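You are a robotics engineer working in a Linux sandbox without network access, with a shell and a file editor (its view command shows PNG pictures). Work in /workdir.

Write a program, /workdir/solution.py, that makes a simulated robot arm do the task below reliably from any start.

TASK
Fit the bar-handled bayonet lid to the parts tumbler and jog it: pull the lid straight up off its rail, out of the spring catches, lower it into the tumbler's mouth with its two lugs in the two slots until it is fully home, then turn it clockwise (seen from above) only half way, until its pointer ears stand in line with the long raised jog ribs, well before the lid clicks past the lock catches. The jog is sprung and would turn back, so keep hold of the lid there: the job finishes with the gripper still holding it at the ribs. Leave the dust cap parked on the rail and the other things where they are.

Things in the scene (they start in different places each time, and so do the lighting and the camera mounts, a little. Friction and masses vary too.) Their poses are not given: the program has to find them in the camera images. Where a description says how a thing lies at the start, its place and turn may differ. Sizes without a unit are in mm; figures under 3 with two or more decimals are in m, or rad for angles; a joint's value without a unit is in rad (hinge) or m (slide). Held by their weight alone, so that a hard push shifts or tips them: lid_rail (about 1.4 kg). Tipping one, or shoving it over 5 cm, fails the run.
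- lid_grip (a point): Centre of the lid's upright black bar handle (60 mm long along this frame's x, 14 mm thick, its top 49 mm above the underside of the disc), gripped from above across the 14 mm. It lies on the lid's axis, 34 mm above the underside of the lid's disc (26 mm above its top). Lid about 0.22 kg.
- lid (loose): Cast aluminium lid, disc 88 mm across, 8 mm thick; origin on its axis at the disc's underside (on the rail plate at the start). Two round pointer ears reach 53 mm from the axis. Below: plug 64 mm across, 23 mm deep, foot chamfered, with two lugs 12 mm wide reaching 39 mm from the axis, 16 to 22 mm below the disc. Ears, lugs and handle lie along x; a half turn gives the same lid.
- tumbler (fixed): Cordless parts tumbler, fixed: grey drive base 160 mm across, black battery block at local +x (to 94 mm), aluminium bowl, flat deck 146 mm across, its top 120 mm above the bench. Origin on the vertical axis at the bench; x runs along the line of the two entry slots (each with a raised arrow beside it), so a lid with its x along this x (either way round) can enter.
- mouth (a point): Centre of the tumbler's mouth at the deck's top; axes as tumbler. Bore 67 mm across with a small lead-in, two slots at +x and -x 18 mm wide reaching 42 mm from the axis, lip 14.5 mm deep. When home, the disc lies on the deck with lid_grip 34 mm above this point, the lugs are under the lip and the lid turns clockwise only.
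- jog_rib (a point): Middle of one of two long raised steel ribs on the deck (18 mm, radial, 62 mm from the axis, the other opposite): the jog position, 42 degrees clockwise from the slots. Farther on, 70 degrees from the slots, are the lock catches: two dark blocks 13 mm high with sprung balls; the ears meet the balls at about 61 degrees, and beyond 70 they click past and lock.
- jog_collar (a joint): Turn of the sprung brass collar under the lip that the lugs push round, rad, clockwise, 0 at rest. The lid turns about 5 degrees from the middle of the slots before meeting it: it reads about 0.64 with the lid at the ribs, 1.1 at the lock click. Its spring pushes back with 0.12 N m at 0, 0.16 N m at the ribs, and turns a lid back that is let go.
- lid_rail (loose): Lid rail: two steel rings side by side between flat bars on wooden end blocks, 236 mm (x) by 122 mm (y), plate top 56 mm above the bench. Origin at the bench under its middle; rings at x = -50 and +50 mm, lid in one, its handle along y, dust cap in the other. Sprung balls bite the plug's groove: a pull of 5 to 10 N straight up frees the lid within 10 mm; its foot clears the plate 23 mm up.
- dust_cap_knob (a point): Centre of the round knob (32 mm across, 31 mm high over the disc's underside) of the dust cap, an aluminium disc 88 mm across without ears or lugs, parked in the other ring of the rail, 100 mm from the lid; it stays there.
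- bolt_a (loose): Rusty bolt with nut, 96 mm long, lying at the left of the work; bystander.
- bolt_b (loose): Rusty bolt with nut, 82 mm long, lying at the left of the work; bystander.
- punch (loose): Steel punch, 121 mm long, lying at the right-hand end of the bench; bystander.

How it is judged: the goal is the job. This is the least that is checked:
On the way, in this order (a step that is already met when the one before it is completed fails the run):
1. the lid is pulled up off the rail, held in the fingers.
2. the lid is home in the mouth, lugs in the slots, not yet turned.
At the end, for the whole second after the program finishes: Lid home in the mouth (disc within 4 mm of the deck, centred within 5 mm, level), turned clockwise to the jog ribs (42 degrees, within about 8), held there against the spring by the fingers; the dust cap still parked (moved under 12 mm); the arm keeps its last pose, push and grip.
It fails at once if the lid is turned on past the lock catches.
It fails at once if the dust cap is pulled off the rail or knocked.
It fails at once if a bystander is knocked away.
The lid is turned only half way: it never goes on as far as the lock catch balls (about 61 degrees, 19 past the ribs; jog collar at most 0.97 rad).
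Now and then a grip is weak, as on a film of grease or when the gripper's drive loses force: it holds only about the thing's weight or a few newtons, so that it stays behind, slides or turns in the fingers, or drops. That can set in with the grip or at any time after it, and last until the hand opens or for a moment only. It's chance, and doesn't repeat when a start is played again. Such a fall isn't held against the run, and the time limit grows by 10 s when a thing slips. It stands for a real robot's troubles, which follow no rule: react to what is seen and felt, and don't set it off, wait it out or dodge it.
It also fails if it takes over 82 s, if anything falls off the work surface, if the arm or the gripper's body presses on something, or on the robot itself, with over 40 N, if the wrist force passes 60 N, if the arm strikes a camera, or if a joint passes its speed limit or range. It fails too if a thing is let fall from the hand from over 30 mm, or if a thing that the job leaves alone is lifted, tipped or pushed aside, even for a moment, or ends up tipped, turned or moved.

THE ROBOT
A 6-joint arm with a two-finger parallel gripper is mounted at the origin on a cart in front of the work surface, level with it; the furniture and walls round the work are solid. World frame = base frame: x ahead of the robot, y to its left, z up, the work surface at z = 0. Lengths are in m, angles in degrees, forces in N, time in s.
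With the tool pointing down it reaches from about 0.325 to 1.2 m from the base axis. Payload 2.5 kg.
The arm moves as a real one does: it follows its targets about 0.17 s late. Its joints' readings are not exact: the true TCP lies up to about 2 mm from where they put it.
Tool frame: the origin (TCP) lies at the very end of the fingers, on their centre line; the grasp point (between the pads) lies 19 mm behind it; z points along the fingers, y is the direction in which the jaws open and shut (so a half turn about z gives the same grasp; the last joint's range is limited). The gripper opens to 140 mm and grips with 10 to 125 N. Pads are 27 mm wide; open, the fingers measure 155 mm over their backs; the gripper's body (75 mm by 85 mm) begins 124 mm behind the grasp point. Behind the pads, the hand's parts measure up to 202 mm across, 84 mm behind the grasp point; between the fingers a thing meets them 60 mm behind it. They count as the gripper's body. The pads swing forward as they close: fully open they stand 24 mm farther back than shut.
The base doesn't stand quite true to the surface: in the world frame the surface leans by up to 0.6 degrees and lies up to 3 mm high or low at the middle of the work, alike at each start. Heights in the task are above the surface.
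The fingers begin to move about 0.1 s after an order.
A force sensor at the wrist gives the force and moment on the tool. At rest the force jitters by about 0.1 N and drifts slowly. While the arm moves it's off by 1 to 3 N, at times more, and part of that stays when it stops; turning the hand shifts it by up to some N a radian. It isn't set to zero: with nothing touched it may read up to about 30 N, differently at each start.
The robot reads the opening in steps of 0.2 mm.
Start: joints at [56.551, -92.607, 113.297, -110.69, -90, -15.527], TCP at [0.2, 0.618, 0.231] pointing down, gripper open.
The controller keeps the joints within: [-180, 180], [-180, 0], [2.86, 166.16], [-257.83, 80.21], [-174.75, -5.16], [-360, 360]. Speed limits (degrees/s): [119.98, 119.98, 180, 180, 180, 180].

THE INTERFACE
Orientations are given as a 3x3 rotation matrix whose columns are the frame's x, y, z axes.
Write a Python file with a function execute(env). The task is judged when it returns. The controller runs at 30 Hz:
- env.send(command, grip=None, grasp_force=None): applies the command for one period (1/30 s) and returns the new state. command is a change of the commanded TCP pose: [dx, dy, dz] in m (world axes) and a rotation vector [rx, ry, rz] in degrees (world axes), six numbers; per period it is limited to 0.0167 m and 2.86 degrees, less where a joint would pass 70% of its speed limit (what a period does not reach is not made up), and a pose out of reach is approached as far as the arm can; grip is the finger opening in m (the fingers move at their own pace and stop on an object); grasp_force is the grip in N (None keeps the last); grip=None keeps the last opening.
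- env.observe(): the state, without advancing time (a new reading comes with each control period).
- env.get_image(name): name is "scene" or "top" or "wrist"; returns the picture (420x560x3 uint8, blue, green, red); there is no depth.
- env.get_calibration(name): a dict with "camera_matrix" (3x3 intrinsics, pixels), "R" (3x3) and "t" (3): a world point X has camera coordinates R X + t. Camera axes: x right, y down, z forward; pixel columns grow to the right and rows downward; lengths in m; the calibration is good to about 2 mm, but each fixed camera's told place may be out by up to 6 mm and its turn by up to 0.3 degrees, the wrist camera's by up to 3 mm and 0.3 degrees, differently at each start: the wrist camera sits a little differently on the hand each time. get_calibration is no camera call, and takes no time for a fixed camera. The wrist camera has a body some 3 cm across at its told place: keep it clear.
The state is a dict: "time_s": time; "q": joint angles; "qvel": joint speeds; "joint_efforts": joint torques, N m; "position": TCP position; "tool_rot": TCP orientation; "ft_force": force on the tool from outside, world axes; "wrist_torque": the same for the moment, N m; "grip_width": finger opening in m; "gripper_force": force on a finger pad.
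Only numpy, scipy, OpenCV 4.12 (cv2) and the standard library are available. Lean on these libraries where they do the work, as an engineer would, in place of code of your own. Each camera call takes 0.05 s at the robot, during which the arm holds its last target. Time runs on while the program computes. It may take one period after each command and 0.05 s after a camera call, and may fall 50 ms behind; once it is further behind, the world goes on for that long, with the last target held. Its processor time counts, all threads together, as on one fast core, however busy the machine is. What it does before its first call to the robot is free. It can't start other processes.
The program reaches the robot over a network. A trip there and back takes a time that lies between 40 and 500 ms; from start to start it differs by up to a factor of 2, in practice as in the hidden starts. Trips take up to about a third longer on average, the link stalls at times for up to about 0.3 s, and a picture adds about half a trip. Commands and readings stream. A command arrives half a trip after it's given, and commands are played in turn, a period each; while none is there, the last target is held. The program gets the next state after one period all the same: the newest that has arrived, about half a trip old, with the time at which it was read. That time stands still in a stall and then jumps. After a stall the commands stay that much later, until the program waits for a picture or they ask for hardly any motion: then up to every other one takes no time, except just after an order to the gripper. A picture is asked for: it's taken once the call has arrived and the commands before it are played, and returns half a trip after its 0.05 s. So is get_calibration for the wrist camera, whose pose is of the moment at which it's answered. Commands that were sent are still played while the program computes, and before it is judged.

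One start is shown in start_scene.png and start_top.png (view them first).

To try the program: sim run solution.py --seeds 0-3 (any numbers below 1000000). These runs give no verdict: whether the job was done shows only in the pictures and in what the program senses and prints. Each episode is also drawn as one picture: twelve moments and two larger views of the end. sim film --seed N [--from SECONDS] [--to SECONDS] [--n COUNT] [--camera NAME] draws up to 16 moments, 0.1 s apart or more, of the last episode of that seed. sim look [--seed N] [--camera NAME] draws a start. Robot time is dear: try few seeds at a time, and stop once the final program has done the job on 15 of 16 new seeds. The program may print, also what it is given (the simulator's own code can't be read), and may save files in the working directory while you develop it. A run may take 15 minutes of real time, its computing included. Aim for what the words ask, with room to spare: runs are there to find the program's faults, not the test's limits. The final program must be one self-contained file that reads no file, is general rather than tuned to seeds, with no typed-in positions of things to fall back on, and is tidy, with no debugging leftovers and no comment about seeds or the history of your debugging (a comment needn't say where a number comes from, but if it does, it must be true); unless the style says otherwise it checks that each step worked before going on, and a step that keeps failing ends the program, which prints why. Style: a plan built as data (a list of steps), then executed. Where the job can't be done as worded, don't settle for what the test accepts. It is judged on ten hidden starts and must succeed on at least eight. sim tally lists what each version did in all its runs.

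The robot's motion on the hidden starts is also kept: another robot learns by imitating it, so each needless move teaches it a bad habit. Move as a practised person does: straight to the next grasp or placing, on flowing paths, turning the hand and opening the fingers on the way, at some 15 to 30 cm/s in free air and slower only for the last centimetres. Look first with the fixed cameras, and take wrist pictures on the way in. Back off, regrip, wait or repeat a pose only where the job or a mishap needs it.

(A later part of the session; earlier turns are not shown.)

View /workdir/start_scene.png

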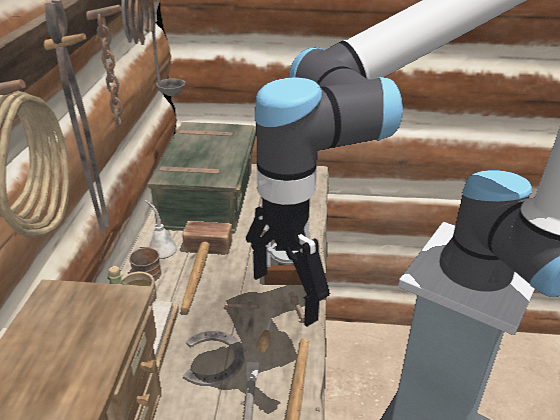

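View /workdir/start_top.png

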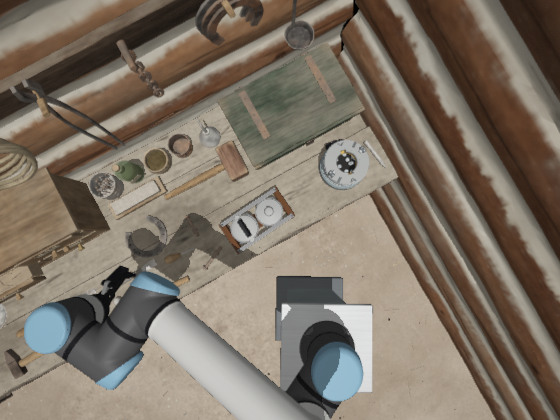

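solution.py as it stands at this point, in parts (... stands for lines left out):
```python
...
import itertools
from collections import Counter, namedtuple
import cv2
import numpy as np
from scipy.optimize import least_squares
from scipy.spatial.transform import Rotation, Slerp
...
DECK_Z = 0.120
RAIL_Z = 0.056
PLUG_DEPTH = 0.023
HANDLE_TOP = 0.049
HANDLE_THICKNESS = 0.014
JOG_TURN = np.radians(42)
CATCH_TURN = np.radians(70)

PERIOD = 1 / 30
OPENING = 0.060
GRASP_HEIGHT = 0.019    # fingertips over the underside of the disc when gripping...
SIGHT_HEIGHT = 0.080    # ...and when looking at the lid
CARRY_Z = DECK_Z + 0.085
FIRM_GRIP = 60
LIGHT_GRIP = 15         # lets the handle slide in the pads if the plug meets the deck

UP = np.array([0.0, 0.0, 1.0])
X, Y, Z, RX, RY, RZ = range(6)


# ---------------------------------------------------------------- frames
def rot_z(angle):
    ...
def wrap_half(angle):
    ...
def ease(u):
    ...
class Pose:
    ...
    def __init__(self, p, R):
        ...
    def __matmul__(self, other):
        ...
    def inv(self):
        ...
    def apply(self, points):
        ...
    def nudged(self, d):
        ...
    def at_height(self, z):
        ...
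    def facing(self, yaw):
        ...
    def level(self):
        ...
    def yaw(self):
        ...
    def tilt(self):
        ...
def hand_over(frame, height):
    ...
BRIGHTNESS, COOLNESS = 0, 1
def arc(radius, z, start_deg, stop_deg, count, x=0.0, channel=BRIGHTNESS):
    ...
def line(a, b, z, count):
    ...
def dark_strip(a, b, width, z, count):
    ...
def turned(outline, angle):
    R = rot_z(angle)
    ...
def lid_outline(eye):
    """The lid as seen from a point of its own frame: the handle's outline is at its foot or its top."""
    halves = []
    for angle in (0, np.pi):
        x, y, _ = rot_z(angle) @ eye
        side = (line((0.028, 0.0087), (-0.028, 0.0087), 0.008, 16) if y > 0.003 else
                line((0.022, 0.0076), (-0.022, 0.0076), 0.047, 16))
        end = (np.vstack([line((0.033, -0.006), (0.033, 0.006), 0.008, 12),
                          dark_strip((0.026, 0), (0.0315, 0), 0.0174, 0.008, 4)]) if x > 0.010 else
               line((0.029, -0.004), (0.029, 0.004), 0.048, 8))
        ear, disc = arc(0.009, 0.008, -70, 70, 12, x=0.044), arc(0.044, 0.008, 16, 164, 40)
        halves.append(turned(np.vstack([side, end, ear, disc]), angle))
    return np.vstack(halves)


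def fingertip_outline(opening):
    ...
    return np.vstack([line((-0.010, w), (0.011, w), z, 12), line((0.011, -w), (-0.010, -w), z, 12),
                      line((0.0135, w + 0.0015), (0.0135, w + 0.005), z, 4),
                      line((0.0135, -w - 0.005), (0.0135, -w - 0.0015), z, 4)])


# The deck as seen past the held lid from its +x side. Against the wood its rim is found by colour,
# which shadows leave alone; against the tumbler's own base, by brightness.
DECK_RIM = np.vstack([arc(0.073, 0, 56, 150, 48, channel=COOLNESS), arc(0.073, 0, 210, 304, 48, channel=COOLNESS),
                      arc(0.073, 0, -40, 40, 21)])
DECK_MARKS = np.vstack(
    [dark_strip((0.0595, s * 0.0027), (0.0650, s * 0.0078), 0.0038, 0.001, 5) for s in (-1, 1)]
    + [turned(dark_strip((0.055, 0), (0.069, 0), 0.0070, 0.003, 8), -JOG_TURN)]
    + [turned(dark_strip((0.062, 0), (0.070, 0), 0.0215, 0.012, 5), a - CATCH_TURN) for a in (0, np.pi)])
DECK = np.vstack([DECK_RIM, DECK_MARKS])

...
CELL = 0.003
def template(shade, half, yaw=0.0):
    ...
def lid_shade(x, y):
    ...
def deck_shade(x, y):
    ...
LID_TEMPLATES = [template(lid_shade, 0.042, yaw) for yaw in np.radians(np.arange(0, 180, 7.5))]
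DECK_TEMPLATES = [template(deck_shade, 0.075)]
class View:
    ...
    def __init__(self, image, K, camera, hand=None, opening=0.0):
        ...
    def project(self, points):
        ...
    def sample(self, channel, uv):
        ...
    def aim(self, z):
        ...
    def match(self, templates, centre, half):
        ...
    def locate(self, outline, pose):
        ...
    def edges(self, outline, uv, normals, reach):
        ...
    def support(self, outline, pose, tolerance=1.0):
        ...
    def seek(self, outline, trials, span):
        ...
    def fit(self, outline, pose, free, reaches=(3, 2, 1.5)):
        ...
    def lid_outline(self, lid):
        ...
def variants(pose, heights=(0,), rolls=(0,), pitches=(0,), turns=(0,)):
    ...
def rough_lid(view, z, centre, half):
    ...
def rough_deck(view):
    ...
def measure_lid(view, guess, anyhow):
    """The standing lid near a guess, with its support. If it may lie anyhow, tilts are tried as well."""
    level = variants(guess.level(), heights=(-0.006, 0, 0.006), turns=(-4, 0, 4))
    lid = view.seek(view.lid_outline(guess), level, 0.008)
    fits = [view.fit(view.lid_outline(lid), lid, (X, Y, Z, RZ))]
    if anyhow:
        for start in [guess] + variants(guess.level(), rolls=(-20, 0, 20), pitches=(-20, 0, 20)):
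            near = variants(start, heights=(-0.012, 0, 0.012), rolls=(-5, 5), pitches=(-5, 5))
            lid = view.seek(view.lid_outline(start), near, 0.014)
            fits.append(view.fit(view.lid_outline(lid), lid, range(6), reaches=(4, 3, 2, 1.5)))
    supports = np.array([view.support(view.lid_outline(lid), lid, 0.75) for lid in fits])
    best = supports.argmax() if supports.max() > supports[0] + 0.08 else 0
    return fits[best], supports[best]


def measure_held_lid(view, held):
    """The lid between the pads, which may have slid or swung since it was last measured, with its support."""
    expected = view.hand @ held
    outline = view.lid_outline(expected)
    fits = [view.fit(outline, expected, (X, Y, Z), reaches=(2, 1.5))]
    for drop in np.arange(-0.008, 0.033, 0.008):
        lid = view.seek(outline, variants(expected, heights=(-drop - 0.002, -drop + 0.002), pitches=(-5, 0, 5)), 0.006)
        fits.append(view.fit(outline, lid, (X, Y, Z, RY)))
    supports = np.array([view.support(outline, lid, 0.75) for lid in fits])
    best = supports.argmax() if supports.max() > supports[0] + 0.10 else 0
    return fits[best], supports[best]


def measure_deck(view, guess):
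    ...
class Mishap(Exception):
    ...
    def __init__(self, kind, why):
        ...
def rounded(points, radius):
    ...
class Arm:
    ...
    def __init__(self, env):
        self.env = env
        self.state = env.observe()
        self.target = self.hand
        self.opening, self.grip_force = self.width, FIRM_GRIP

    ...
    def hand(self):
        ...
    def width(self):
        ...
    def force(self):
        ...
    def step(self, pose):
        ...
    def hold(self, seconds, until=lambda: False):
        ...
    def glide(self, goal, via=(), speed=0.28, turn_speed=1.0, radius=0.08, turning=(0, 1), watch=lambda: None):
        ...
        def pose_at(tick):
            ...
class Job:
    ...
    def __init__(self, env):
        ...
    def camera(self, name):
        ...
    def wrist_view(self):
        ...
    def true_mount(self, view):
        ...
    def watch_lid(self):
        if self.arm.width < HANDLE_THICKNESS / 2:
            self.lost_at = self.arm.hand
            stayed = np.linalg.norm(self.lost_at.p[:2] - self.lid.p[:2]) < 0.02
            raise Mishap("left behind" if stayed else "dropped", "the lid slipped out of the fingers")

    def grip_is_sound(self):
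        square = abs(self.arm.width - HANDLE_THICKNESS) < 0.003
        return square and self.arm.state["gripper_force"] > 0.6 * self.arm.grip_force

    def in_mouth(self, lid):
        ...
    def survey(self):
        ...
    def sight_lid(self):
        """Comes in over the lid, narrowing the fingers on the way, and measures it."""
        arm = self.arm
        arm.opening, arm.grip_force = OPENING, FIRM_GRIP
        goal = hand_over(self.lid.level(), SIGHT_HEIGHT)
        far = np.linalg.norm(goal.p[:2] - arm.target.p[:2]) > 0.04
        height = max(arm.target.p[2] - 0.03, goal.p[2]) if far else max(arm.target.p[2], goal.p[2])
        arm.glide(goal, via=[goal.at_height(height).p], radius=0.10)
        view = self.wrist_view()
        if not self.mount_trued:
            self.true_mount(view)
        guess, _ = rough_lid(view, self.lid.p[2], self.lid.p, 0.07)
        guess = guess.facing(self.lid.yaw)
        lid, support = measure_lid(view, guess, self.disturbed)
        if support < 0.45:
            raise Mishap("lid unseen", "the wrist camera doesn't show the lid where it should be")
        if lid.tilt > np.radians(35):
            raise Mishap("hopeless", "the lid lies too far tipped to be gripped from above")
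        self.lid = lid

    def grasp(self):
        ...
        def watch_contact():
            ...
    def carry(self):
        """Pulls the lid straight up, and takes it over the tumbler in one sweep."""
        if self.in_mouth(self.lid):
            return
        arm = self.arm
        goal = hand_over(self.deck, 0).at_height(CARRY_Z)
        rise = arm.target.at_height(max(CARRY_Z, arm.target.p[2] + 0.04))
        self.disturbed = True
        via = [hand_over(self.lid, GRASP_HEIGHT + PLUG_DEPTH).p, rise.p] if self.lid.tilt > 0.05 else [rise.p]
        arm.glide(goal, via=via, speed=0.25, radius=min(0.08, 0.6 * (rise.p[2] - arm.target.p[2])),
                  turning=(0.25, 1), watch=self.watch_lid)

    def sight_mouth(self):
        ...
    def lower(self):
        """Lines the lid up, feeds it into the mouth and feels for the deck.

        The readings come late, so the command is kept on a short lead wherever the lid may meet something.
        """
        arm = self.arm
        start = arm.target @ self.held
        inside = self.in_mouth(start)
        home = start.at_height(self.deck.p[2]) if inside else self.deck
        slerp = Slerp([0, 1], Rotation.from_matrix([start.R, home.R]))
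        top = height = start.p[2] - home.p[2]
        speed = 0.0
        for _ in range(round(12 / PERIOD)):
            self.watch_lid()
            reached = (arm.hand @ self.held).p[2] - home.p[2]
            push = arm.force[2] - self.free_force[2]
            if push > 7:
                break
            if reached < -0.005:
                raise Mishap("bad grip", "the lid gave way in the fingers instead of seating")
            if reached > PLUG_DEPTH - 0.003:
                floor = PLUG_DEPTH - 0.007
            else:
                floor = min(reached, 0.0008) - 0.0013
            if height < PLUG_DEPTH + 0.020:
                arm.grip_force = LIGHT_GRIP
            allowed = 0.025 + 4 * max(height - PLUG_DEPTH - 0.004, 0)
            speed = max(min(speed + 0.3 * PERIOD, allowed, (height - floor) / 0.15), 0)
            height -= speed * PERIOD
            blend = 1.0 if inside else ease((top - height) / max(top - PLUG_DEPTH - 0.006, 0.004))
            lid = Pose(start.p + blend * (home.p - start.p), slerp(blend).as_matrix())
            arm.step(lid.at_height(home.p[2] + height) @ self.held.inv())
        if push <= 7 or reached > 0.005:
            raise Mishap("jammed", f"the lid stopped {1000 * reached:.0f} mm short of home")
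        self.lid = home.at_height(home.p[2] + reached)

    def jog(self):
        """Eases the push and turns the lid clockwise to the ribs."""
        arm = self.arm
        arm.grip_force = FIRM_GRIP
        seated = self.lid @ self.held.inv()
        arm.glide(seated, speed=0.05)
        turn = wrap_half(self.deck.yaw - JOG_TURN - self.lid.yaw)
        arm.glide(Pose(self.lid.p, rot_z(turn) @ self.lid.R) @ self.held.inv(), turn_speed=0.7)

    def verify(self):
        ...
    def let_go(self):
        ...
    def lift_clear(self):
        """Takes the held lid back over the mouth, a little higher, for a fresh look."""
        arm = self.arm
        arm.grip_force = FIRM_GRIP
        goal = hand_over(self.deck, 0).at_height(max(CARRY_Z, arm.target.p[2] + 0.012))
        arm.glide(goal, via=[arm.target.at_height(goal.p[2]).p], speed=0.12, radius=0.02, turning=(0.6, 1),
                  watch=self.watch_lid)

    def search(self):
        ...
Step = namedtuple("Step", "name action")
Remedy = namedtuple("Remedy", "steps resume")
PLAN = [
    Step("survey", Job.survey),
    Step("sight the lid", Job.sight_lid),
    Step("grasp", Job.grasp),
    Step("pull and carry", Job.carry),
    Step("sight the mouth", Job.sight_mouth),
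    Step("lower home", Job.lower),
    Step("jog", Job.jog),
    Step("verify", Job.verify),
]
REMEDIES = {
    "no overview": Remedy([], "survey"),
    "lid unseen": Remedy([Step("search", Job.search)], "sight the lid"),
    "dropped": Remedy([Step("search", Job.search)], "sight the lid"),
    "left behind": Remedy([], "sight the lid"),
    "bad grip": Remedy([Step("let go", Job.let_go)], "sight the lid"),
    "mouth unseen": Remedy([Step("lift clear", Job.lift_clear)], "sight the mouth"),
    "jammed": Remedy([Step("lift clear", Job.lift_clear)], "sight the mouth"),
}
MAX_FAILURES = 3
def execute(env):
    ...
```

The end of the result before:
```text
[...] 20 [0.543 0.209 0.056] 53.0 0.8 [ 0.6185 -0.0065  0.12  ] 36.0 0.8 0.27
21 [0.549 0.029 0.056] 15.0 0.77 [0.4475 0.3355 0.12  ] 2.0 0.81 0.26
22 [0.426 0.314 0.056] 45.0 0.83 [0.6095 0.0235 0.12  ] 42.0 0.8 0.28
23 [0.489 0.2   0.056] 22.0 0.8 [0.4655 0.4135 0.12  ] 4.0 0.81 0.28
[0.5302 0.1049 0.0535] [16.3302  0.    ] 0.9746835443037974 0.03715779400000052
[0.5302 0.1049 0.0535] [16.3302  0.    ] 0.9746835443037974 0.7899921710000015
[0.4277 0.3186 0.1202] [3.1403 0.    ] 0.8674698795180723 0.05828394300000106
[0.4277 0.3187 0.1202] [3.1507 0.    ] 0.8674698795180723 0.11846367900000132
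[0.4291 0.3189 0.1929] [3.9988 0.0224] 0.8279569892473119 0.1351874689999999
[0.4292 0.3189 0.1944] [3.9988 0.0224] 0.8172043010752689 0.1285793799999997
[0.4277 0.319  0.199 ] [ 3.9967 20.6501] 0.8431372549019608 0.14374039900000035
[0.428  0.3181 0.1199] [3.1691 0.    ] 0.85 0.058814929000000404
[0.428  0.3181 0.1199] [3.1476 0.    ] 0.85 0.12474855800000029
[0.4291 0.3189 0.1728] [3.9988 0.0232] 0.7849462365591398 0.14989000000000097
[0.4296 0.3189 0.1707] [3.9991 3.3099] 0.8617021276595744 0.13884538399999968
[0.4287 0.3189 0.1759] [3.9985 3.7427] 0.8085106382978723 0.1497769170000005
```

```bash
cd /workdir; python3 - <<'E'
s=open('solution.py').read()
s=s.replace('''which may have slid or swung since it was last measured, with its support."""''','''which may have slid since it was last measured, with its support."""''')
s=s.replace('''heights=(-drop - 0.002, -drop + 0.002), pitches=(-5, 0, 5)), 0.006)
        fits.append(view.fit(outline, lid, (X, Y, Z, RY)))''','''heights=(-drop - 0.002, -drop + 0.002)), 0.008)
        fits.append(view.fit(outline, lid, (X, Y, Z)))''')
s=s.replace('''            stayed = np.linalg.norm(self.lost_at.p[:2] - self.lid.p[:2]) < 0.02
''','''            stayed = np.linalg.norm(self.lost_at.p - self.lid.p) < HANDLE_TOP + 0.03
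''')
s=s.replace('''            if reached < -0.005:
                raise''','''            if reached < -0.005:
                self.lid = home
                raise''')
open('solution.py','w').write(s)
E
cat solution.py harness.py > dev.py; sim run dev.py --seeds 2-3
```

```text
seed 2: ran (17.73 s, 0.2 s of it while the program computed)
  peaks (forces smoothed over 0.04 s; joint_speed as a share of its limit): {'wrist_N': 38.28, 'joint_speed': 0.27}
  printed:
          rough_lid [533.1 106.7  56. ] yaw 15.0 tilt 0.0 0.71
          rough_deck [428.8 319.9 120. ] yaw 4.0 tilt 0.0 0.84
      0.0 survey w=139.9 g=0 F=[ -0.3  -2.8 -10.9] Tz=-0.04 
          rough_lid [536.1 106.7  56. ] yaw 15.0 tilt 0.0 0.6
          measure_lid [530.2 104.9  53.8] yaw 16.1 tilt 0.0 0.97
      4.4 sight the lid w=60.0 g=0 F=[ -0.7  -3.1 -10.6] Tz=-0.03 mount [  77.3   -1.8 -224.7] True
      6.2 grasp w=11.9 g=59 F=[-2.9  0.1 12.1] Tz=-0.02 
      8.1 pull and carry w=11.9 g=59 F=[ 1.4  0.3 -0.5] Tz=-0.01 
          measure_held_lid [428.2 319.7 185.5] yaw 4.0 tilt 0.0 0.82
          measure_deck [427.8 318.6 120.2] yaw 3.3 tilt 0.0 0.89
      8.9 sight the mouth w=11.9 g=59 F=[0. 0. 0.] Tz=-0.01 held [-0.6  0.1 19.3]
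      13.4 lower home w=11.9 g=60 F=[-6.5 -3.1  8.1] Tz=-0.02 contact at -3.90
      15.4 jog w=11.9 g=60 F=[-5.7 -5.   9.5] Tz=0.27 
    Holding the lid at the jog ribs, 41.2 degrees from the slots.
      16.3 verify w=11.9 g=61 F=[-9.  -5.  12.1] Tz=0.29 
    saved 0
seed 3: ran (19.09 s, 0.17 s of it while the program computed)
  peaks (forces smoothed over 0.04 s; joint_speed as a share of its limit): {'wrist_N': 27.7, 'joint_speed': 0.27}
  printed:
          rough_lid [456.6 213.8  56. ] yaw 22.5 tilt 0.0 0.85
          rough_deck [629.2 -44.  120. ] yaw 36.0 tilt 0.0 0.83
      0.0 survey w=139.9 g=0 F=[ 3.6 -0.   0.3] Tz=-0.02 
          rough_lid [465.6 222.8  56. ] yaw 22.5 tilt 0.0 0.4
          measure_lid [460.4 220.6  54.2] yaw 20.0 tilt 0.0 0.95
      4.4 sight the lid w=60.0 g=0 F=[ 3.6 -0.4  0.3] Tz=-0.00 mount [  75.5   -0.3 -224.6] True
      6.3 grasp w=11.9 g=60 F=[-0.5  0.8  5.3] Tz=0.01 
      8.6 pull and carry w=11.9 g=59 F=[ 1.2 -0.1 -2.7] Tz=-0.00 
          measure_held_lid [628.8 -44.4 186. ] yaw 36.0 tilt 0.0 0.52
          measure_deck [632.4 -37.2 124.7] yaw 37.2 tilt 0.0 0.92
      9.4 sight the mouth w=11.9 g=59 F=[0. 0. 0.] Tz=-0.01 held [-0.5  0.3 18.7]
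      14.6 lower home w=11.9 g=60 F=[-6.2 -0.3  7.9] Tz=0.01 contact at -3.87
      16.6 jog w=11.9 g=60 F=[-4.2 -2.7  5.8] Tz=0.25 
    Holding the lid at the jog ribs, 41.8 degrees from the slots.
      17.6 verify w=11.9 g=60 F=[-4.2 -4.4  5.3] Tz=0.24 
    saved 1
seed 2 drawn, picture: /workdir/pics/film_5_2.png
seed 3 drawn, picture: /workdir/pics/film_5_3.png
2 run
```

```bash
cd /workdir; cat > lg.py <<'E'
import pickle,sys,numpy as np
np.set_printoptions(precision=1,suppress=True,linewidth=200)
d=pickle.load(open(f'd/r_{sys.argv[1]}.pkl','rb'));f0=d['log'][0][3]['ft_force'];k=int(sys.argv[2])
for n,p,g,s in d['log'][::k]:
    if any(n.startswith(x) for x in sys.argv[3:]): print(n[:6],f"{s['time_s']:.2f} {p[2]*1e3:.1f} {s['position'][2]*1e3:.1f}",(s['position']-p)[:2]*1e3,s['ft_force']-f0,f"{s['wrist_torque'][2]:.2f} w{s['grip_width']*1e3:.1f} {s['gripper_force']:.0f}/{g}")
E
python3 lg.py 0 3 grasp pull lower jog ver
```

View /workdir/pics/film_5_2.png

```text
grasp 4.58 135.5 136.0 [0. 0.] [-0.3 -0.4  0.2] -0.02 w60.0 0/60
grasp 4.67 132.6 136.0 [0.4 0.2] [-0.4 -0.4  0.2] -0.02 w60.0 0/60
grasp 4.73 125.9 136.0 [1.2 0.7] [-0.3 -0.3  0.2] -0.01 w60.0 0/60
grasp 4.73 115.5 136.0 [2.1 1.3] [-0.3 -0.3  0.2] -0.01 w60.0 0/60
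grasp 4.91 102.9 136.0 [2.7 1.7] [-0.3 -0.4  0.1] -0.02 w60.0 0/60
grasp 5.09 90.5 135.2 [2.8 1.7] [-0.3 -0.4 -0.2] -0.02 w60.0 0/60
grasp 5.17 80.9 134.4 [2.8 1.7] [-0.4 -0.5  0.2] -0.02 w60.0 0/60
grasp 5.27 75.2 131.5 [2.6 1.4] [-0.1 -0.3  0.7] -0.03 w60.0 0/60
grasp 5.38 73.0 123.3 [1.8 1. ] [-0.5  0.2 -0.2] -0.02 w60.0 0/60
grasp 5.48 72.8 113.0 [1.1 0.5] [-0.9  0.1 -0. ] -0.01 w60.0 0/60
grasp 5.59 72.8 100.2 [0.5 0.1] [-1.3  0.6  0.2] -0.02 w60.0 0/60
grasp 5.67 72.8 91.7 [0.3 0.1] [-0.2 -0.7 -1.2] -0.00 w60.0 0/60
grasp 5.76 72.8 83.3 [0.1 0. ] [ 0.1 -1.  -0.3] -0.02 w60.0 0/60
grasp 5.84 72.8 78.0 [-0.1  0. ] [-0.5 -0.4 -0.2] -0.03 w60.0 0/60
grasp 5.98 72.8 73.8 [-0.1  0. ] [-0.4 -0.3 -0.3] -0.03 w60.0 0/60
grasp 6.08 72.8 73.1 [-0.  0.] [-0.6 -0.5 -0.2] -0.02 w44.0 0/60
grasp 6.18 72.8 72.9 [0. 0.] [-0.4 -0.3 -0.1] -0.02 w19.0 0/60
pull a 6.28 73.0 73.1 [ 0.3 -0. ] [-0.9 -0.5  4.3] -0.02 w11.9 60/60
pull a 6.38 76.0 73.1 [ 0.3 -0.1] [-1.  -0.5  4.5] -0.02 w11.9 60/60
pull a 6.47 84.6 73.1 [ 0.3 -0.1] [-1.1 -0.6  4.6] -0.02 w11.9 60/60
pull a 6.58 99.9 73.1 [ 0.3 -0.1] [-1.1 -0.6  4.5] -0.04 w11.9 60/60
pull a 6.67 121.1 73.1 [ 0.3 -0. ] [ 0.4 -0.6  0.9] -0.03 w11.9 60/60
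pull a 6.74 145.6 73.2 [ 0.6 -1.3] [-0.1 -0.4 -3.1] -0.01 w11.9 59/60
pull a 6.83 169.4 75.3 [ 3.4 -7.9] [ 1.  -1.1 -4.4] -0.02 w11.9 59/60
pull a 6.94 188.9 82.5 [  9.7 -21.7] [ 0.4 -0.6 -3.9] -0.02 w11.9 59/60
pull a 7.08 200.5 101.3 [ 19.4 -41.6] [-0.1 -0.2 -3.7] -0.02 w11.9 59/60
pull a 7.19 204.7 125.2 [ 29.9 -63.4] [ 0.5 -0.9 -3.1] -0.02 w11.9 59/60
pull a 7.29 205.0 148.5 [ 39.4 -82.9] [-0.4 -2.1 -1.2] -0.01 w11.9 59/60
pull a 7.37 205.0 163.8 [  48.3 -101.2] [-0.5 -1.3 -1.6] -0.02 w11.9 59/60
pull a 7.47 205.0 181.8 [  53.6 -112.5] [ 0.7 -2.6 -1.4] -0.01 w11.9 59/60
pull a 7.57 205.0 193.7 [  57.2 -119.8] [ 0.7 -1.3 -0.6] -0.01 w11.9 59/60
pull a 7.67 205.0 200.9 [  58.  -121.4] [ 0.6 -0.7 -1.2] -0.02 w11.9 59/60
pull a 7.78 205.0 203.9 [  54.3 -113.9] [-1.9 -0.5 -3.2] -0.01 w11.9 59/60
pull a 7.88 205.0 204.5 [  50.4 -105.8] [-1.2 -1.4 -1.9] -0.01 w11.9 59/60
pull a 7.98 205.0 204.8 [ 41.9 -87.8] [-1.4  0.1 -1.5] -0.02 w11.9 59/60
pull a 8.07 205.0 204.8 [ 33.  -69.1] [-1.2  0.1 -1.4] -0.02 w11.9 59/60
lower  9.04 203.0 204.8 [-0.2 -0. ] [-0.4 -0.6 -2.5] -0.02 w11.9 59/60
lower  9.14 198.0 204.8 [-0.1  0.1] [-0.3 -0.6 -2.6] -0.00 w11.9 59/60
lower  9.24 190.0 204.8 [0.  0.4] [-0.4 -0.5 -2.6] -0.01 w11.9 59/60
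lower  9.34 180.1 204.7 [0.2 0.9] [-0.3 -0.4 -2.1] -0.02 w11.9 59/60
lower  9.45 173.2 203.1 [0.4 1.1] [-0.3 -0.4 -2. ] 0.00 w11.9 59/15
lower  9.54 168.7 199.8 [0.4 1.1] [-0.2 -0.7 -2.7] -0.02 w11.9 59/15
lower  9.60 165.7 196.9 [0.4 1. ] [-0.2 -1.2 -2.2] -0.02 w11.9 59/15
lower  9.69 163.2 191.2 [0.2 0.7] [-0.1 -0.9 -2.6] -0.01 w11.9 59/15
lower  9.81 160.7 183.3 [0.1 0.4] [-0.3 -1.  -3.1] -0.01 w11.9 59/15
lower  9.93 158.3 174.9 [-0.1  0.1] [-0.6 -1.1 -3.2] -0.01 w11.9 59/15
lower  10.04 156.8 169.9 [-0.2 -0.1] [-0.6 -0.1 -2.3] -0.01 w11.9 59/15
lower  10.14 156.1 166.6 [-0.2 -0. ] [-0.5 -0.5 -2.7] -0.00 w11.9 59/15
lower  10.23 155.8 164.1 [-0.2 -0.1] [-0.8 -0.8 -2.3] -0.01 w11.9 59/15
lower  10.32 155.6 162.0 [-0.2 -0.1] [-0.3 -0.6 -2.8] -0.01 w11.9 59/15
lower  10.38 155.6 160.3 [-0.2 -0.1] [-0.8 -0.3 -2.4] -0.01 w11.9 59/15
lower  10.53 154.5 157.5 [-0.2 -0.1] [-0.5 -0.3 -2.8] -0.01 w11.9 59/15
lower  10.62 152.0 156.4 [-0.2 -0.1] [-0.5 -0.4 -2.7] -0.01 w11.9 59/15
lower  10.72 149.5 155.9 [-0.2 -0.1] [-0.4 -0.2 -2.5] -0.02 w11.9 59/15
lower  10.78 147.0 155.6 [-0.2 -0.1] [-0.5 -0.4 -2.5] -0.01 w11.9 59/15
lower  10.94 144.5 154.9 [-0.1 -0. ] [-0.5 -0.6 -2.1] -0.01 w11.9 59/15
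lower  11.04 142.0 153.6 [-0.1 -0. ] [-0.5 -0.5 -2.2] -0.01 w11.9 59/15
lower  11.13 140.4 152.1 [-0.1 -0.1] [-3.  -1.7  0.6] -0.02 w11.9 59/15
lower  11.18 139.7 151.2 [-0.2 -0.1] [-2.6 -1.4 -2.1] -0.01 w11.9 59/15
lower  11.35 139.3 146.9 [-0.4 -0.1] [-3.  -1.8 -2.3] -0.02 w11.9 59/15
lower  11.44 139.1 144.7 [-0.4 -0.2] [-2.5 -1.7 -1.9] -0.02 w11.9 59/15
lower  11.54 139.1 142.3 [-0.5 -0.2] [-2.4 -1.9 -2.1] -0.02 w11.9 59/15
lower  11.64 139.0 140.7 [-0.4 -0.2] [-2.6 -1.4 -2.4] -0.02 w11.9 59/15
lower  11.74 138.9 139.7 [-0.4 -0.2] [-2.4 -1.4 -2. ] -0.01 w11.9 59/15
lower  11.77 138.6 139.5 [-0.4 -0.2] [-2.4 -1.4 -1.9] -0.02 w11.9 59/15
lower  11.91 138.3 138.9 [-0.4 -0.1] [-2.2 -1.4 -2.1] -0.01 w11.9 59/15
lower  12.03 137.9 138.8 [-0.4 -0.2] [-2.2 -1.5 -2. ] -0.01 w11.9 59/15
lower  12.13 137.7 138.7 [-0.4 -0.1] [-2.2 -1.5 -2.2] -0.01 w11.9 59/15
lower  12.23 137.5 138.5 [-0.4 -0.1] [-1.9 -1.6 -2. ] -0.02 w11.9 59/15
lower  12.32 137.3 138.2 [-0.4 -0.1] [-2.  -1.3 -2. ] 0.00 w11.9 59/15
lower  12.40 137.0 137.9 [-0.4 -0.1] [-1.7 -1.1 -2.1] -0.02 w11.9 59/15
lower  12.54 136.7 137.5 [-0.3 -0.1] [-1.2 -0.8 -2.7] -0.02 w11.9 59/15
lower  12.64 136.4 137.3 [-0.3 -0.1] [-1.5 -0.8 -2. ] -0.01 w11.9 59/15
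lower  12.72 136.2 137.2 [-0.3 -0.1] [-1.6 -1.  -1.4] -0.00 w11.9 59/15
lower  12.84 136.0 137.0 [-0.2 -0.1] [-2.4 -1.1 -0.4] -0.03 w11.9 59/15
lower  12.94 135.8 136.6 [-0.3 -0.1] [-2.3 -1.6 -2.1] -0.02 w11.9 59/15
lower  12.97 135.5 136.5 [-0.4 -0.1] [-2.2 -1.6 -2.2] -0.01 w11.9 59/15
lower  13.07 135.3 136.2 [-0.4 -0.2] [-2.3 -1.5 -2.3] -0.01 w11.9 59/15
lower  13.24 135.0 135.7 [-0.4 -0.2] [-2.7 -1.6 -2.2] -0.02 w11.9 59/15
lower  13.29 134.7 135.6 [-0.4 -0.2] [-3.6 -2.  -0.2] -0.02 w11.9 59/15
lower  13.41 134.5 135.6 [-0.3 -0.1] [-6.9 -3.6  5.6] -0.02 w11.9 60/15
jog 13.54 134.6 135.5 [-0.3 -0.1] [-10.7  -5.1  12.2] -0.02 w11.9 61/60
jog 13.64 135.0 135.5 [-0.2 -0.1] [-14.4  -6.6  19.1] -0.02 w11.9 62/60
jog 13.72 135.5 135.5 [-0.1 -0.1] [-17.5  -7.9  24.4] -0.02 w11.9 62/60
jog 13.81 135.6 135.4 [-0.1 -0.1] [-20.6  -9.   29.5] -0.03 w11.9 63/60
jog 13.94 135.6 135.4 [-0.1 -0. ] [-20.9  -9.3  29.7] -0.03 w11.9 63/60
jog 14.05 135.6 135.5 [-0.1 -0. ] [-14.9  -6.9  20. ] -0.01 w11.9 62/60
jog 14.14 135.6 135.5 [-0.2 -0. ] [-10.   -4.9  11.5] -0.01 w11.9 61/60
jog 14.24 135.6 135.6 [-0.2 -0.1] [-7.7 -3.9  7.3] -0.01 w11.9 60/60
jog 14.33 135.6 135.6 [-0.2 -0. ] [-7.3 -3.4  6.6] 0.02 w11.9 60/60
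jog 14.43 135.6 135.6 [-0.3  0.1] [-7.7 -2.9  6.4] 0.06 w11.9 60/60
jog 14.53 135.6 135.6 [-0.3  0.1] [-7.5 -2.7  5.3] 0.06 w11.9 60/60
jog 14.64 135.6 135.6 [-0.3  0.1] [-6.5 -2.5  5.7] 0.13 w11.9 60/60
jog 14.73 135.6 135.6 [-0.1  0. ] [-4.7 -4.3  4.7] 0.18 w11.9 60/60
jog 14.84 135.6 135.6 [-0.1 -0. ] [-5.3 -5.4  5.1] 0.24 w11.9 60/60
jog 14.94 135.6 135.6 [-0.1 -0.1] [-7.6 -7.1  7.2] 0.25 w11.9 60/60
jog 15.03 135.6 135.6 [-0.2 -0.1] [-7.9 -7.   8.1] 0.27 w11.9 60/60
jog 15.14 135.6 135.6 [-0.2 -0.1] [-7.2 -5.9  7.9] 0.24 w11.9 60/60
jog 15.22 135.6 135.6 [-0.2 -0.1] [-6.1 -5.5  6.7] 0.23 w11.9 60/60
jog 15.32 135.6 135.6 [-0.1 -0.1] [-5.2 -4.7  5.6] 0.22 w11.9 60/60
jog 15.43 135.6 135.6 [-0.1 -0.1] [-6.2 -5.5  7. ] 0.27 w11.9 60/60
verify 15.51 135.6 135.6 [-0.2 -0.2] [-8.7 -5.7  8.7] 0.29 w11.9 60/60
verify 15.64 135.6 135.6 [-0.3 -0.2] [-9.1 -6.2  9.7] 0.30 w11.9 61/60
```

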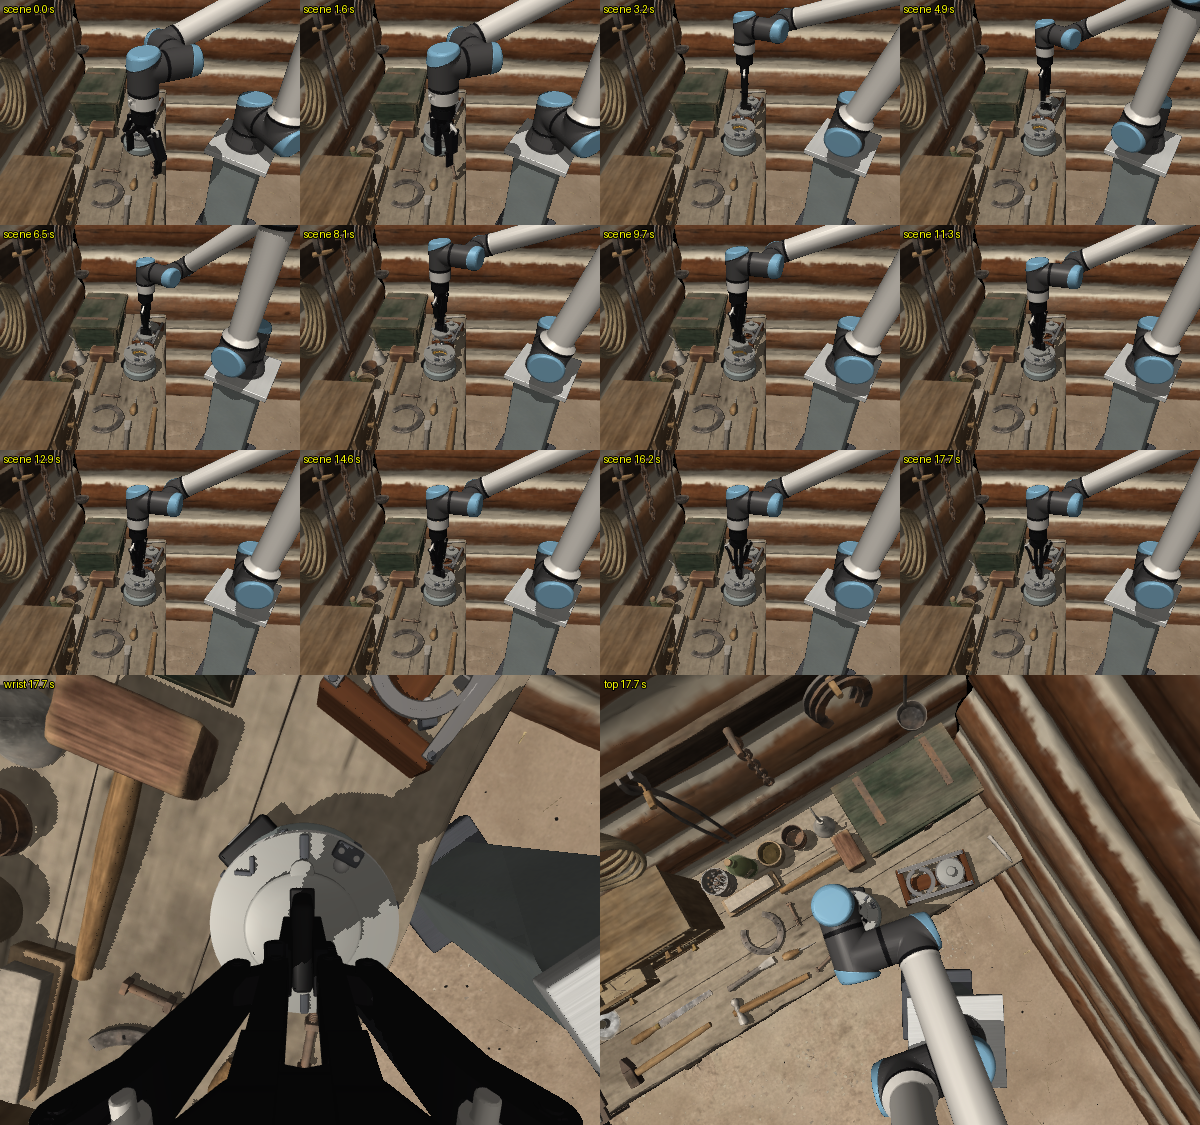

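```bash
cd /workdir; cat solution.py > probe3.py; cat >> probe3.py <<'E'
def execute(env):
    global FIRM_GRIP
    FIRM_GRIP=12
    j=Job(env);j.survey();j.sight_lid();j.grasp();a=j.arm;a.hold(.5);f0=j.free_force;z0=a.target.p[2]
    def pr(t): print(t,round((a.target.p[2]-z0)*1e3,1),round((a.hand.p[2]-z0)*1e3,1),(a.force-f0).round(1),round(a.width*1e3,1),round(a.state['gripper_force'],1))
    for i in range(60):
        a.step(a.target.at_height(max(a.target.p[2]-.0002,a.hand.p[2]-.0025,z0-.004)))
        if i%5==0:pr('press')
    a.glide(a.target.at_height(a.hand.p[2]));a.grip_force=60;a.hold(.8);pr('60')
    a.grip_force=12;a.opening=.0005;a.hold(.8);pr('12 new order')
    for o in(.0128,.0134):a.opening=o;a.hold(.8);pr(o)
    a.opening=0;a.hold(.8);pr('0')
E
sim run probe3.py --seeds 4-5 | grep -v drawn
```

```text
seed 4: ran (15.29 s, 0.15 s of it while the program computed)
  peaks (forces smoothed over 0.04 s; joint_speed as a share of its limit): {'wrist_N': 39.69, 'joint_speed': 0.28}
  printed:
    press -0.2 0.1 [-0.4 -0.2  1.3] 13.5 14.7
    press -1.2 0.1 [-0.3 -0.2  1.3] 13.5 14.7
    press -2.2 0.1 [-0.3 -0.2  1.2] 13.5 14.7
    press -2.4 0.0 [-1.3  0.   5.8] 13.5 15.2
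    press -2.6 -0.1 [-4.1  0.7 18.4] 13.5 16.6
    press -2.6 -0.1 [-6.6  0.8 26.8] 13.5 17.6
    press -2.8 -0.4 [-8.1  1.2 32.8] 13.5 18.3
    press -2.9 -0.5 [-8.5  1.6 33. ] 13.5 18.3
    press -3.1 -0.6 [-8.1  1.9 34.9] 13.5 18.7
    press -3.2 -0.7 [-8.8  2.1 36.5] 13.5 18.9
    press -3.4 -0.9 [-9.9  2.1 38.4] 13.5 19.1
    press -3.5 -1.0 [-9.9  2.3 38.3] 13.5 19.1
    60 -1.0 -0.8 [ 0.6 -0.1  1.4] 12.1 59.1
    12 new order -1.0 -0.8 [ 0.5 -0.2  1.4] 12.1 59.1
    0.0128 -1.0 -0.9 [ 0.3 -0.1  0.9] 13.1 30.8
    0.0134 -1.0 -0.9 [ 0.3 -0.1  0.5] 13.5 15.4
    0 -1.0 -0.9 [ 0.3 -0.1  0.4] 13.5 15.4
seed 5: ran (14.95 s, 0.07 s of it while the program computed)
  peaks (forces smoothed over 0.04 s; joint_speed as a share of its limit): {'wrist_N': 44.01, 'joint_speed': 0.27}
  printed:
    press -0.2 0.1 [-0.3  0.1  1.2] 13.5 14.3
    press -1.2 0.1 [-0.4  0.1  1.2] 13.5 14.3
    press -2.2 0.1 [-0.3  0.   1.2] 13.5 14.3
    press -2.4 0.0 [-1.8 -0.1  6.7] 13.5 14.9
    press -2.6 -0.1 [-5.6  0.2 20. ] 13.5 16.4
    press -2.7 -0.3 [-7.4  0.5 29.7] 13.5 17.5
    press -2.9 -0.4 [-10.9   0.7  37.3] 13.5 18.5
    press -3.0 -0.5 [-11.9   0.9  39.4] 13.5 18.7
    press -3.1 -0.6 [-11.    0.8  37. ] 13.5 18.5
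    press -3.2 -0.7 [-10.1   1.4  36.9] 13.5 18.5
    press -3.3 -0.9 [-11.9   1.2  40.9] 13.5 19.0
    press -3.4 -0.9 [-12.4   1.4  41.7] 13.5 19.1
    60 -1.0 -0.7 [1.  0.  2.3] 12.1 58.9
    12 new order -1.0 -0.7 [ 1.  -0.1  2. ] 12.1 58.9
    0.0128 -1.0 -0.8 [ 0.6 -0.1  1.7] 13.1 29.9
    0.0134 -1.0 -0.8 [ 0.6 -0.1  1.3] 13.5 15.1
    0 -1.0 -0.8 [ 0.6 -0.2  1.3] 13.5 15.1
2 run
```

```bash
cd /workdir; python3 - <<'E'
s=open('solution.py').read()
def rep(a,b):
    global s
    assert s.count(a)==1,a
    s=s.replace(a,b)
rep('''GRASP_HEIGHT = 0.019 ''','''GRASP_HEIGHT = 0.019 ''')
rep('''FIRM_GRIP = 60
LIGHT_GRIP = 15         # lets the handle slide in the pads if the plug meets the deck
''','''LIGHT_GRIP = 12         # enough for the pull, yet the handle slides in the pads if the lid is blocked
FIRM_GRIP = 60          # against the jog's spring
''')
rep('''        side = (line((0.028, 0.0087), (-0.028, 0.0087), 0.008, 16) if y > 0.003 else
                line((0.022, 0.0076), (-0.022, 0.0076), 0.047, 16))
        end = (np.vstack([line((0.033, -0.006), (0.033, 0.006), 0.008, 12),
                          dark_strip((0.026, 0), (0.0315, 0), 0.0174, 0.008, 4)]) if x > 0.010 else
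               line((0.029, -0.004), (0.029, 0.004), 0.048, 8))
        ear, disc = arc(0.009, 0.008, -70, 70, 12, x=0.044), arc(0.044, 0.008, 16, 164, 40)
''','''        side = (line((0.028, 0.0087), (-0.028, 0.0087), 0.008, 16) if y > 0.003 else
                line((0.022, 0.0075), (-0.022, 0.0075), 0.047, 16))
        end = (np.vstack([line((0.0328, -0.006), (0.0328, 0.006), 0.008, 12),
                          dark_strip((0.026, 0), (0.0315, 0), 0.0174, 0.008, 4)]) if x > 0.010 else
               line((0.0287, -0.004), (0.0287, 0.004), 0.048, 8))
        ear, disc = arc(0.009, 0.008, -70, 70, 12, x=0.0436), arc(0.0436, 0.008, 16, 164, 40)
''')
rep('''DECK_RIM = np.vstack([arc(0.073, 0, 56, 150, 48, channel=COOLNESS), arc(0.073, 0, 210, 304, 48, channel=COOLNESS),
                      arc(0.073, 0, -40, 40, 21)])''','''DECK_RIM = np.vstack([arc(0.0734, 0, start, start + 94, 48, channel=COOLNESS) for start in (56, 210)]
                     + [arc(0.0732, 0, -40, 40, 21)])''')
rep('''    level = variants(guess.level(), heights=(-0.006, 0, 0.006), turns=(-4, 0, 4))
    lid = view.seek(view.lid_outline(guess), level, 0.008)
''','''    lid = view.seek(view.lid_outline(guess), variants(guess.level(), turns=(-8, -4, 0, 4, 8)), 0.022)
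    lid = view.seek(view.lid_outline(lid), variants(lid, heights=(-0.008, -0.004, 0, 0.004, 0.008)), 0.004)
''')
rep('''        guess, _ = rough_lid(view, self.lid.p[2], self.lid.p, 0.07)
        guess = guess.facing(self.lid.yaw)
        lid, support = measure_lid(view, guess, self.disturbed)
''','''        lid, support = measure_lid(view, self.lid, self.disturbed)
''')
rep("self.opening, self.grip_force = self.width, FIRM_GRIP","self.opening, self.grip_force = self.width, LIGHT_GRIP")
rep("arm.opening, arm.grip_force = OPENING, FIRM_GRIP","arm.opening, arm.grip_force = OPENING, LIGHT_GRIP")
rep("abs(self.arm.width - HANDLE_THICKNESS) < 0.003","HANDLE_THICKNESS - 0.004 < self.arm.width < HANDLE_THICKNESS + 0.001")
rep('''            if reached > PLUG_DEPTH - 0.003:
                floor = PLUG_DEPTH - 0.007
            else:
                floor = min(reached, 0.0008) - 0.0013
            if height < PLUG_DEPTH + 0.020:
                arm.grip_force = LIGHT_GRIP
            allowed = 0.025 + 4 * max(height - PLUG_DEPTH - 0.004, 0)
            speed = max(min(speed + 0.3 * PERIOD, allowed, (height - floor) / 0.15), 0)
''','''            floor = max(min(reached, PLUG_DEPTH - 0.001) - 0.009, min(reached, 0.0005) - 0.0009)
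            allowed = 0.014 + 5 * max(height - PLUG_DEPTH - 0.002, 0)
            speed = max(min(speed + 0.3 * PERIOD, allowed, (height - floor) / 0.08), 0)
''')
rep('''        arm.grip_force = FIRM_GRIP
        seated = self.lid @ self.held.inv()
        arm.glide(seated, speed=0.05)
        turn = wrap_half(self.deck.yaw - JOG_TURN - self.lid.yaw)
        arm.glide(Pose(self.lid.p, rot_z(turn) @ self.lid.R) @ self.held.inv(), turn_speed=0.7)
''','''        arm.grip_force = FIRM_GRIP
        eased = self.lid.at_height(self.lid.p[2] + 0.0004)
        arm.step(eased @ self.held.inv())
        turn = wrap_half(self.deck.yaw - JOG_TURN - eased.yaw)
        arm.glide(Pose(eased.p, rot_z(turn) @ eased.R) @ self.held.inv(), turn_speed=0.7)
''')
rep('''        arm.grip_force = FIRM_GRIP
        goal = hand_over(self.deck''','''        goal = hand_over(self.deck''')
open('solution.py','w').write(s)
E
cat solution.py harness.py > dev.py; sim run dev.py --seeds 4-7 | grep -v drawn
```

```text
seed 4: ran (21.95 s, 0.24 s of it while the program computed)
  peaks (forces smoothed over 0.04 s; joint_speed as a share of its limit): {'wrist_N': 37.13, 'joint_speed': 0.31}
  printed:
          rough_lid [508.1 108.8  56. ] yaw 22.5 tilt 0.0 0.85
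          rough_deck [430.5 277.8 120. ] yaw 2.0 tilt 0.0 0.85
      0.0 survey w=139.9 g=0 F=[-8.8 -0.7 -2.7] Tz=-0.09 
          measure_lid [514.1 104.4  52.8] yaw 20.6 tilt 0.0 0.93
      4.7 sight the lid w=60.0 g=0 F=[-8.8  0.2 -2.7] Tz=-0.10 mount [  73.7   -0.8 -224.7] True
      6.6 grasp w=13.5 g=15 F=[-0.9 -0.   0.5] Tz=-0.07 
      8.3 pull and carry w=13.5 g=14 F=[ 0.3  0.1 -1.5] Tz=-0.07 
          measure_held_lid [430.8 277.6 187.3] yaw 2.0 tilt 0.0 0.64
          measure_deck [437.1 275.8 116.6] yaw 2.8 tilt 0.0 0.85
      9.3 sight the mouth w=13.5 g=14 F=[0. 0. 0.] Tz=-0.07 held [ 0.5  0.1 17.4]
      12.2 lower home w=13.5 g=16 F=[-4.  -0.7 16.7] Tz=-0.06 contact at -63.86
    Step 'lower home' failed: the lid stopped 6 mm short of home.
      13.4 lift clear w=13.5 g=16 F=[-1.3  0.7 -0.3] Tz=-0.07 
          measure_held_lid [435.3 275.5 184.8] yaw 2.8 tilt 0.0 0.64
          measure_deck [437.4 275.2 117. ] yaw 2.7 tilt 0.0 0.92
      14.3 sight the mouth w=13.5 g=16 F=[0. 0. 0.] Tz=-0.07 held [-1.6  0.2 20. ]
      17.9 lower home w=13.5 g=16 F=[-2.  -0.5  7.4] Tz=-0.06 contact at -0.06
      19.6 jog w=11.9 g=59 F=[-1.3 -3.8  4.7] Tz=0.17 
    Holding the lid at the jog ribs, 41.5 degrees from the slots.
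      20.5 verify w=11.9 g=59 F=[-2.1 -3.1  5.8] Tz=0.20 
    saved 5
seed 5: ran (17.37 s, 0.34 s of it while the program computed)
  peaks (forces smoothed over 0.04 s; joint_speed as a share of its limit): {'wrist_N': 33.39, 'joint_speed': 0.27}
  printed:
          rough_lid [514.4 148.2  56. ] yaw 15.0 tilt 0.0 0.86
          rough_deck [610.3 -22.1 120. ] yaw 16.0 tilt 0.0 0.82
      0.0 survey w=139.9 g=0 F=[ 1.8 -8.9 -1.7] Tz=0.37 
          measure_lid [517.6 146.7  53.4] yaw 15.8 tilt 0.0 0.85
      4.7 sight the lid w=60.0 g=0 F=[ 2.7 -9.1 -1.7] Tz=0.21 mount [  72.6   -1.6 -224.6] True
      6.5 grasp w=13.5 g=14 F=[ 1.5 -0.9  0.2] Tz=0.22 
      8.2 pull and carry w=13.5 g=14 F=[ 0.5  0.3 -2.7] Tz=0.21 
          measure_held_lid [609.3 -22.  185.5] yaw 16.0 tilt 0.0 0.67
          measure_deck [615.  -21.2 120.7] yaw 16.8 tilt 0.0 0.9
      9.1 sight the mouth w=13.5 g=14 F=[0. 0. 0.] Tz=0.22 held [-0.8 -0.3 19.3]
      13.4 lower home w=13.5 g=15 F=[-7.8  1.   8.1] Tz=0.23 contact at -2.05
      15.1 jog w=11.9 g=59 F=[-3.5  1.4  3.8] Tz=0.25 
    Holding the lid at the jog ribs, 41.3 degrees from the slots.
      15.9 verify w=11.9 g=59 F=[-2.8 -1.3  2.9] Tz=0.16 
    saved 4
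seed 6: ran (16.37 s, 0.23 s of it while the program computed)
  peaks (forces smoothed over 0.04 s; joint_speed as a share of its limit): {'wrist_N': 15.34, 'joint_speed': 0.26}
  printed:
          rough_lid [560.3 126.3  56. ] yaw 22.5 tilt 0.0 0.83
          rough_deck [426.2 327.4 120. ] yaw 24.0 tilt 0.0 0.85
      0.0 survey w=139.9 g=0 F=[-4.  10.1  1.1] Tz=0.09 
          measure_lid [562.4 127.7  56.6] yaw 25.9 tilt 0.0 0.95
      4.3 sight the lid w=60.0 g=0 F=[-3.4  9.3  1.3] Tz=-0.22 mount [  75.9   -2.5 -224.6] True
      6.0 grasp w=13.5 g=16 F=[-5.1  6.1 11.9] Tz=-0.20 
      7.9 pull and carry w=13.5 g=15 F=[-1.   0.5 -0.9] Tz=-0.20 
          measure_held_lid [425.4 327.9 187.2] yaw 24.0 tilt 0.0 0.71
          measure_deck [429.2 333.2 121.5] yaw 23.0 tilt 0.0 0.91
      8.6 sight the mouth w=13.5 g=15 F=[0. 0. 0.] Tz=-0.20 held [-0.3 -0.8 17.6]
      12.4 lower home w=13.5 g=15 F=[-1.9 -0.8  7.1] Tz=-0.21 contact at -1.07
      14.1 jog w=11.7 g=59 F=[-1.2 -5.9  4.6] Tz=-0.10 
    Holding the lid at the jog ribs, 41.3 degrees from the slots.
      14.9 verify w=11.7 g=59 F=[-1.8 -5.8  5.2] Tz=-0.10 
    saved 3
seed 7: ran (17.56 s, 0.25 s of it while the program computed)
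  peaks (forces smoothed over 0.04 s; joint_speed as a share of its limit): {'wrist_N': 25.44, 'joint_speed': 0.27}
  printed:
          rough_lid [507.  175.4  56. ] yaw 45.0 tilt 0.0 0.86
          rough_deck [631.7 -44.4 120. ] yaw 12.0 tilt 0.0 0.81
      0.0 survey w=139.9 g=0 F=[ 2.1 -7.1  0.8] Tz=0.00 
          measure_lid [507.7 174.2  54.4] yaw 42.7 tilt 0.0 0.9
      4.5 sight the lid w=60.0 g=0 F=[ 2.3 -7.4  0.8] Tz=-0.02 mount [  75.6    0.3 -224.6] True
      6.4 grasp w=13.5 g=14 F=[-1.6  0.4  1. ] Tz=-0.04 
      8.3 pull and carry w=13.5 g=14 F=[-0.3 -0.1 -4.3] Tz=-0.08 
          measure_held_lid [631.4 -44.8 187.3] yaw 12.0 tilt 0.0 0.72
          measure_deck [632.6 -46.4 122.3] yaw 12.8 tilt 0.0 0.92
      9.2 sight the mouth w=13.5 g=14 F=[0. 0. 0.] Tz=-0.09 held [-0.1  0.4 17.4]
      13.5 lower home w=13.5 g=14 F=[-4.8  0.7  8.8] Tz=-0.08 contact at -0.57
      15.1 jog w=11.9 g=59 F=[-3.2 -1.4  4.9] Tz=0.11 
    Holding the lid at the jog ribs, 41.7 degrees from the slots.
      16.1 verify w=11.9 g=59 F=[-4.5 -3.2  5.4] Tz=0.11 
    saved 2
4 run
```

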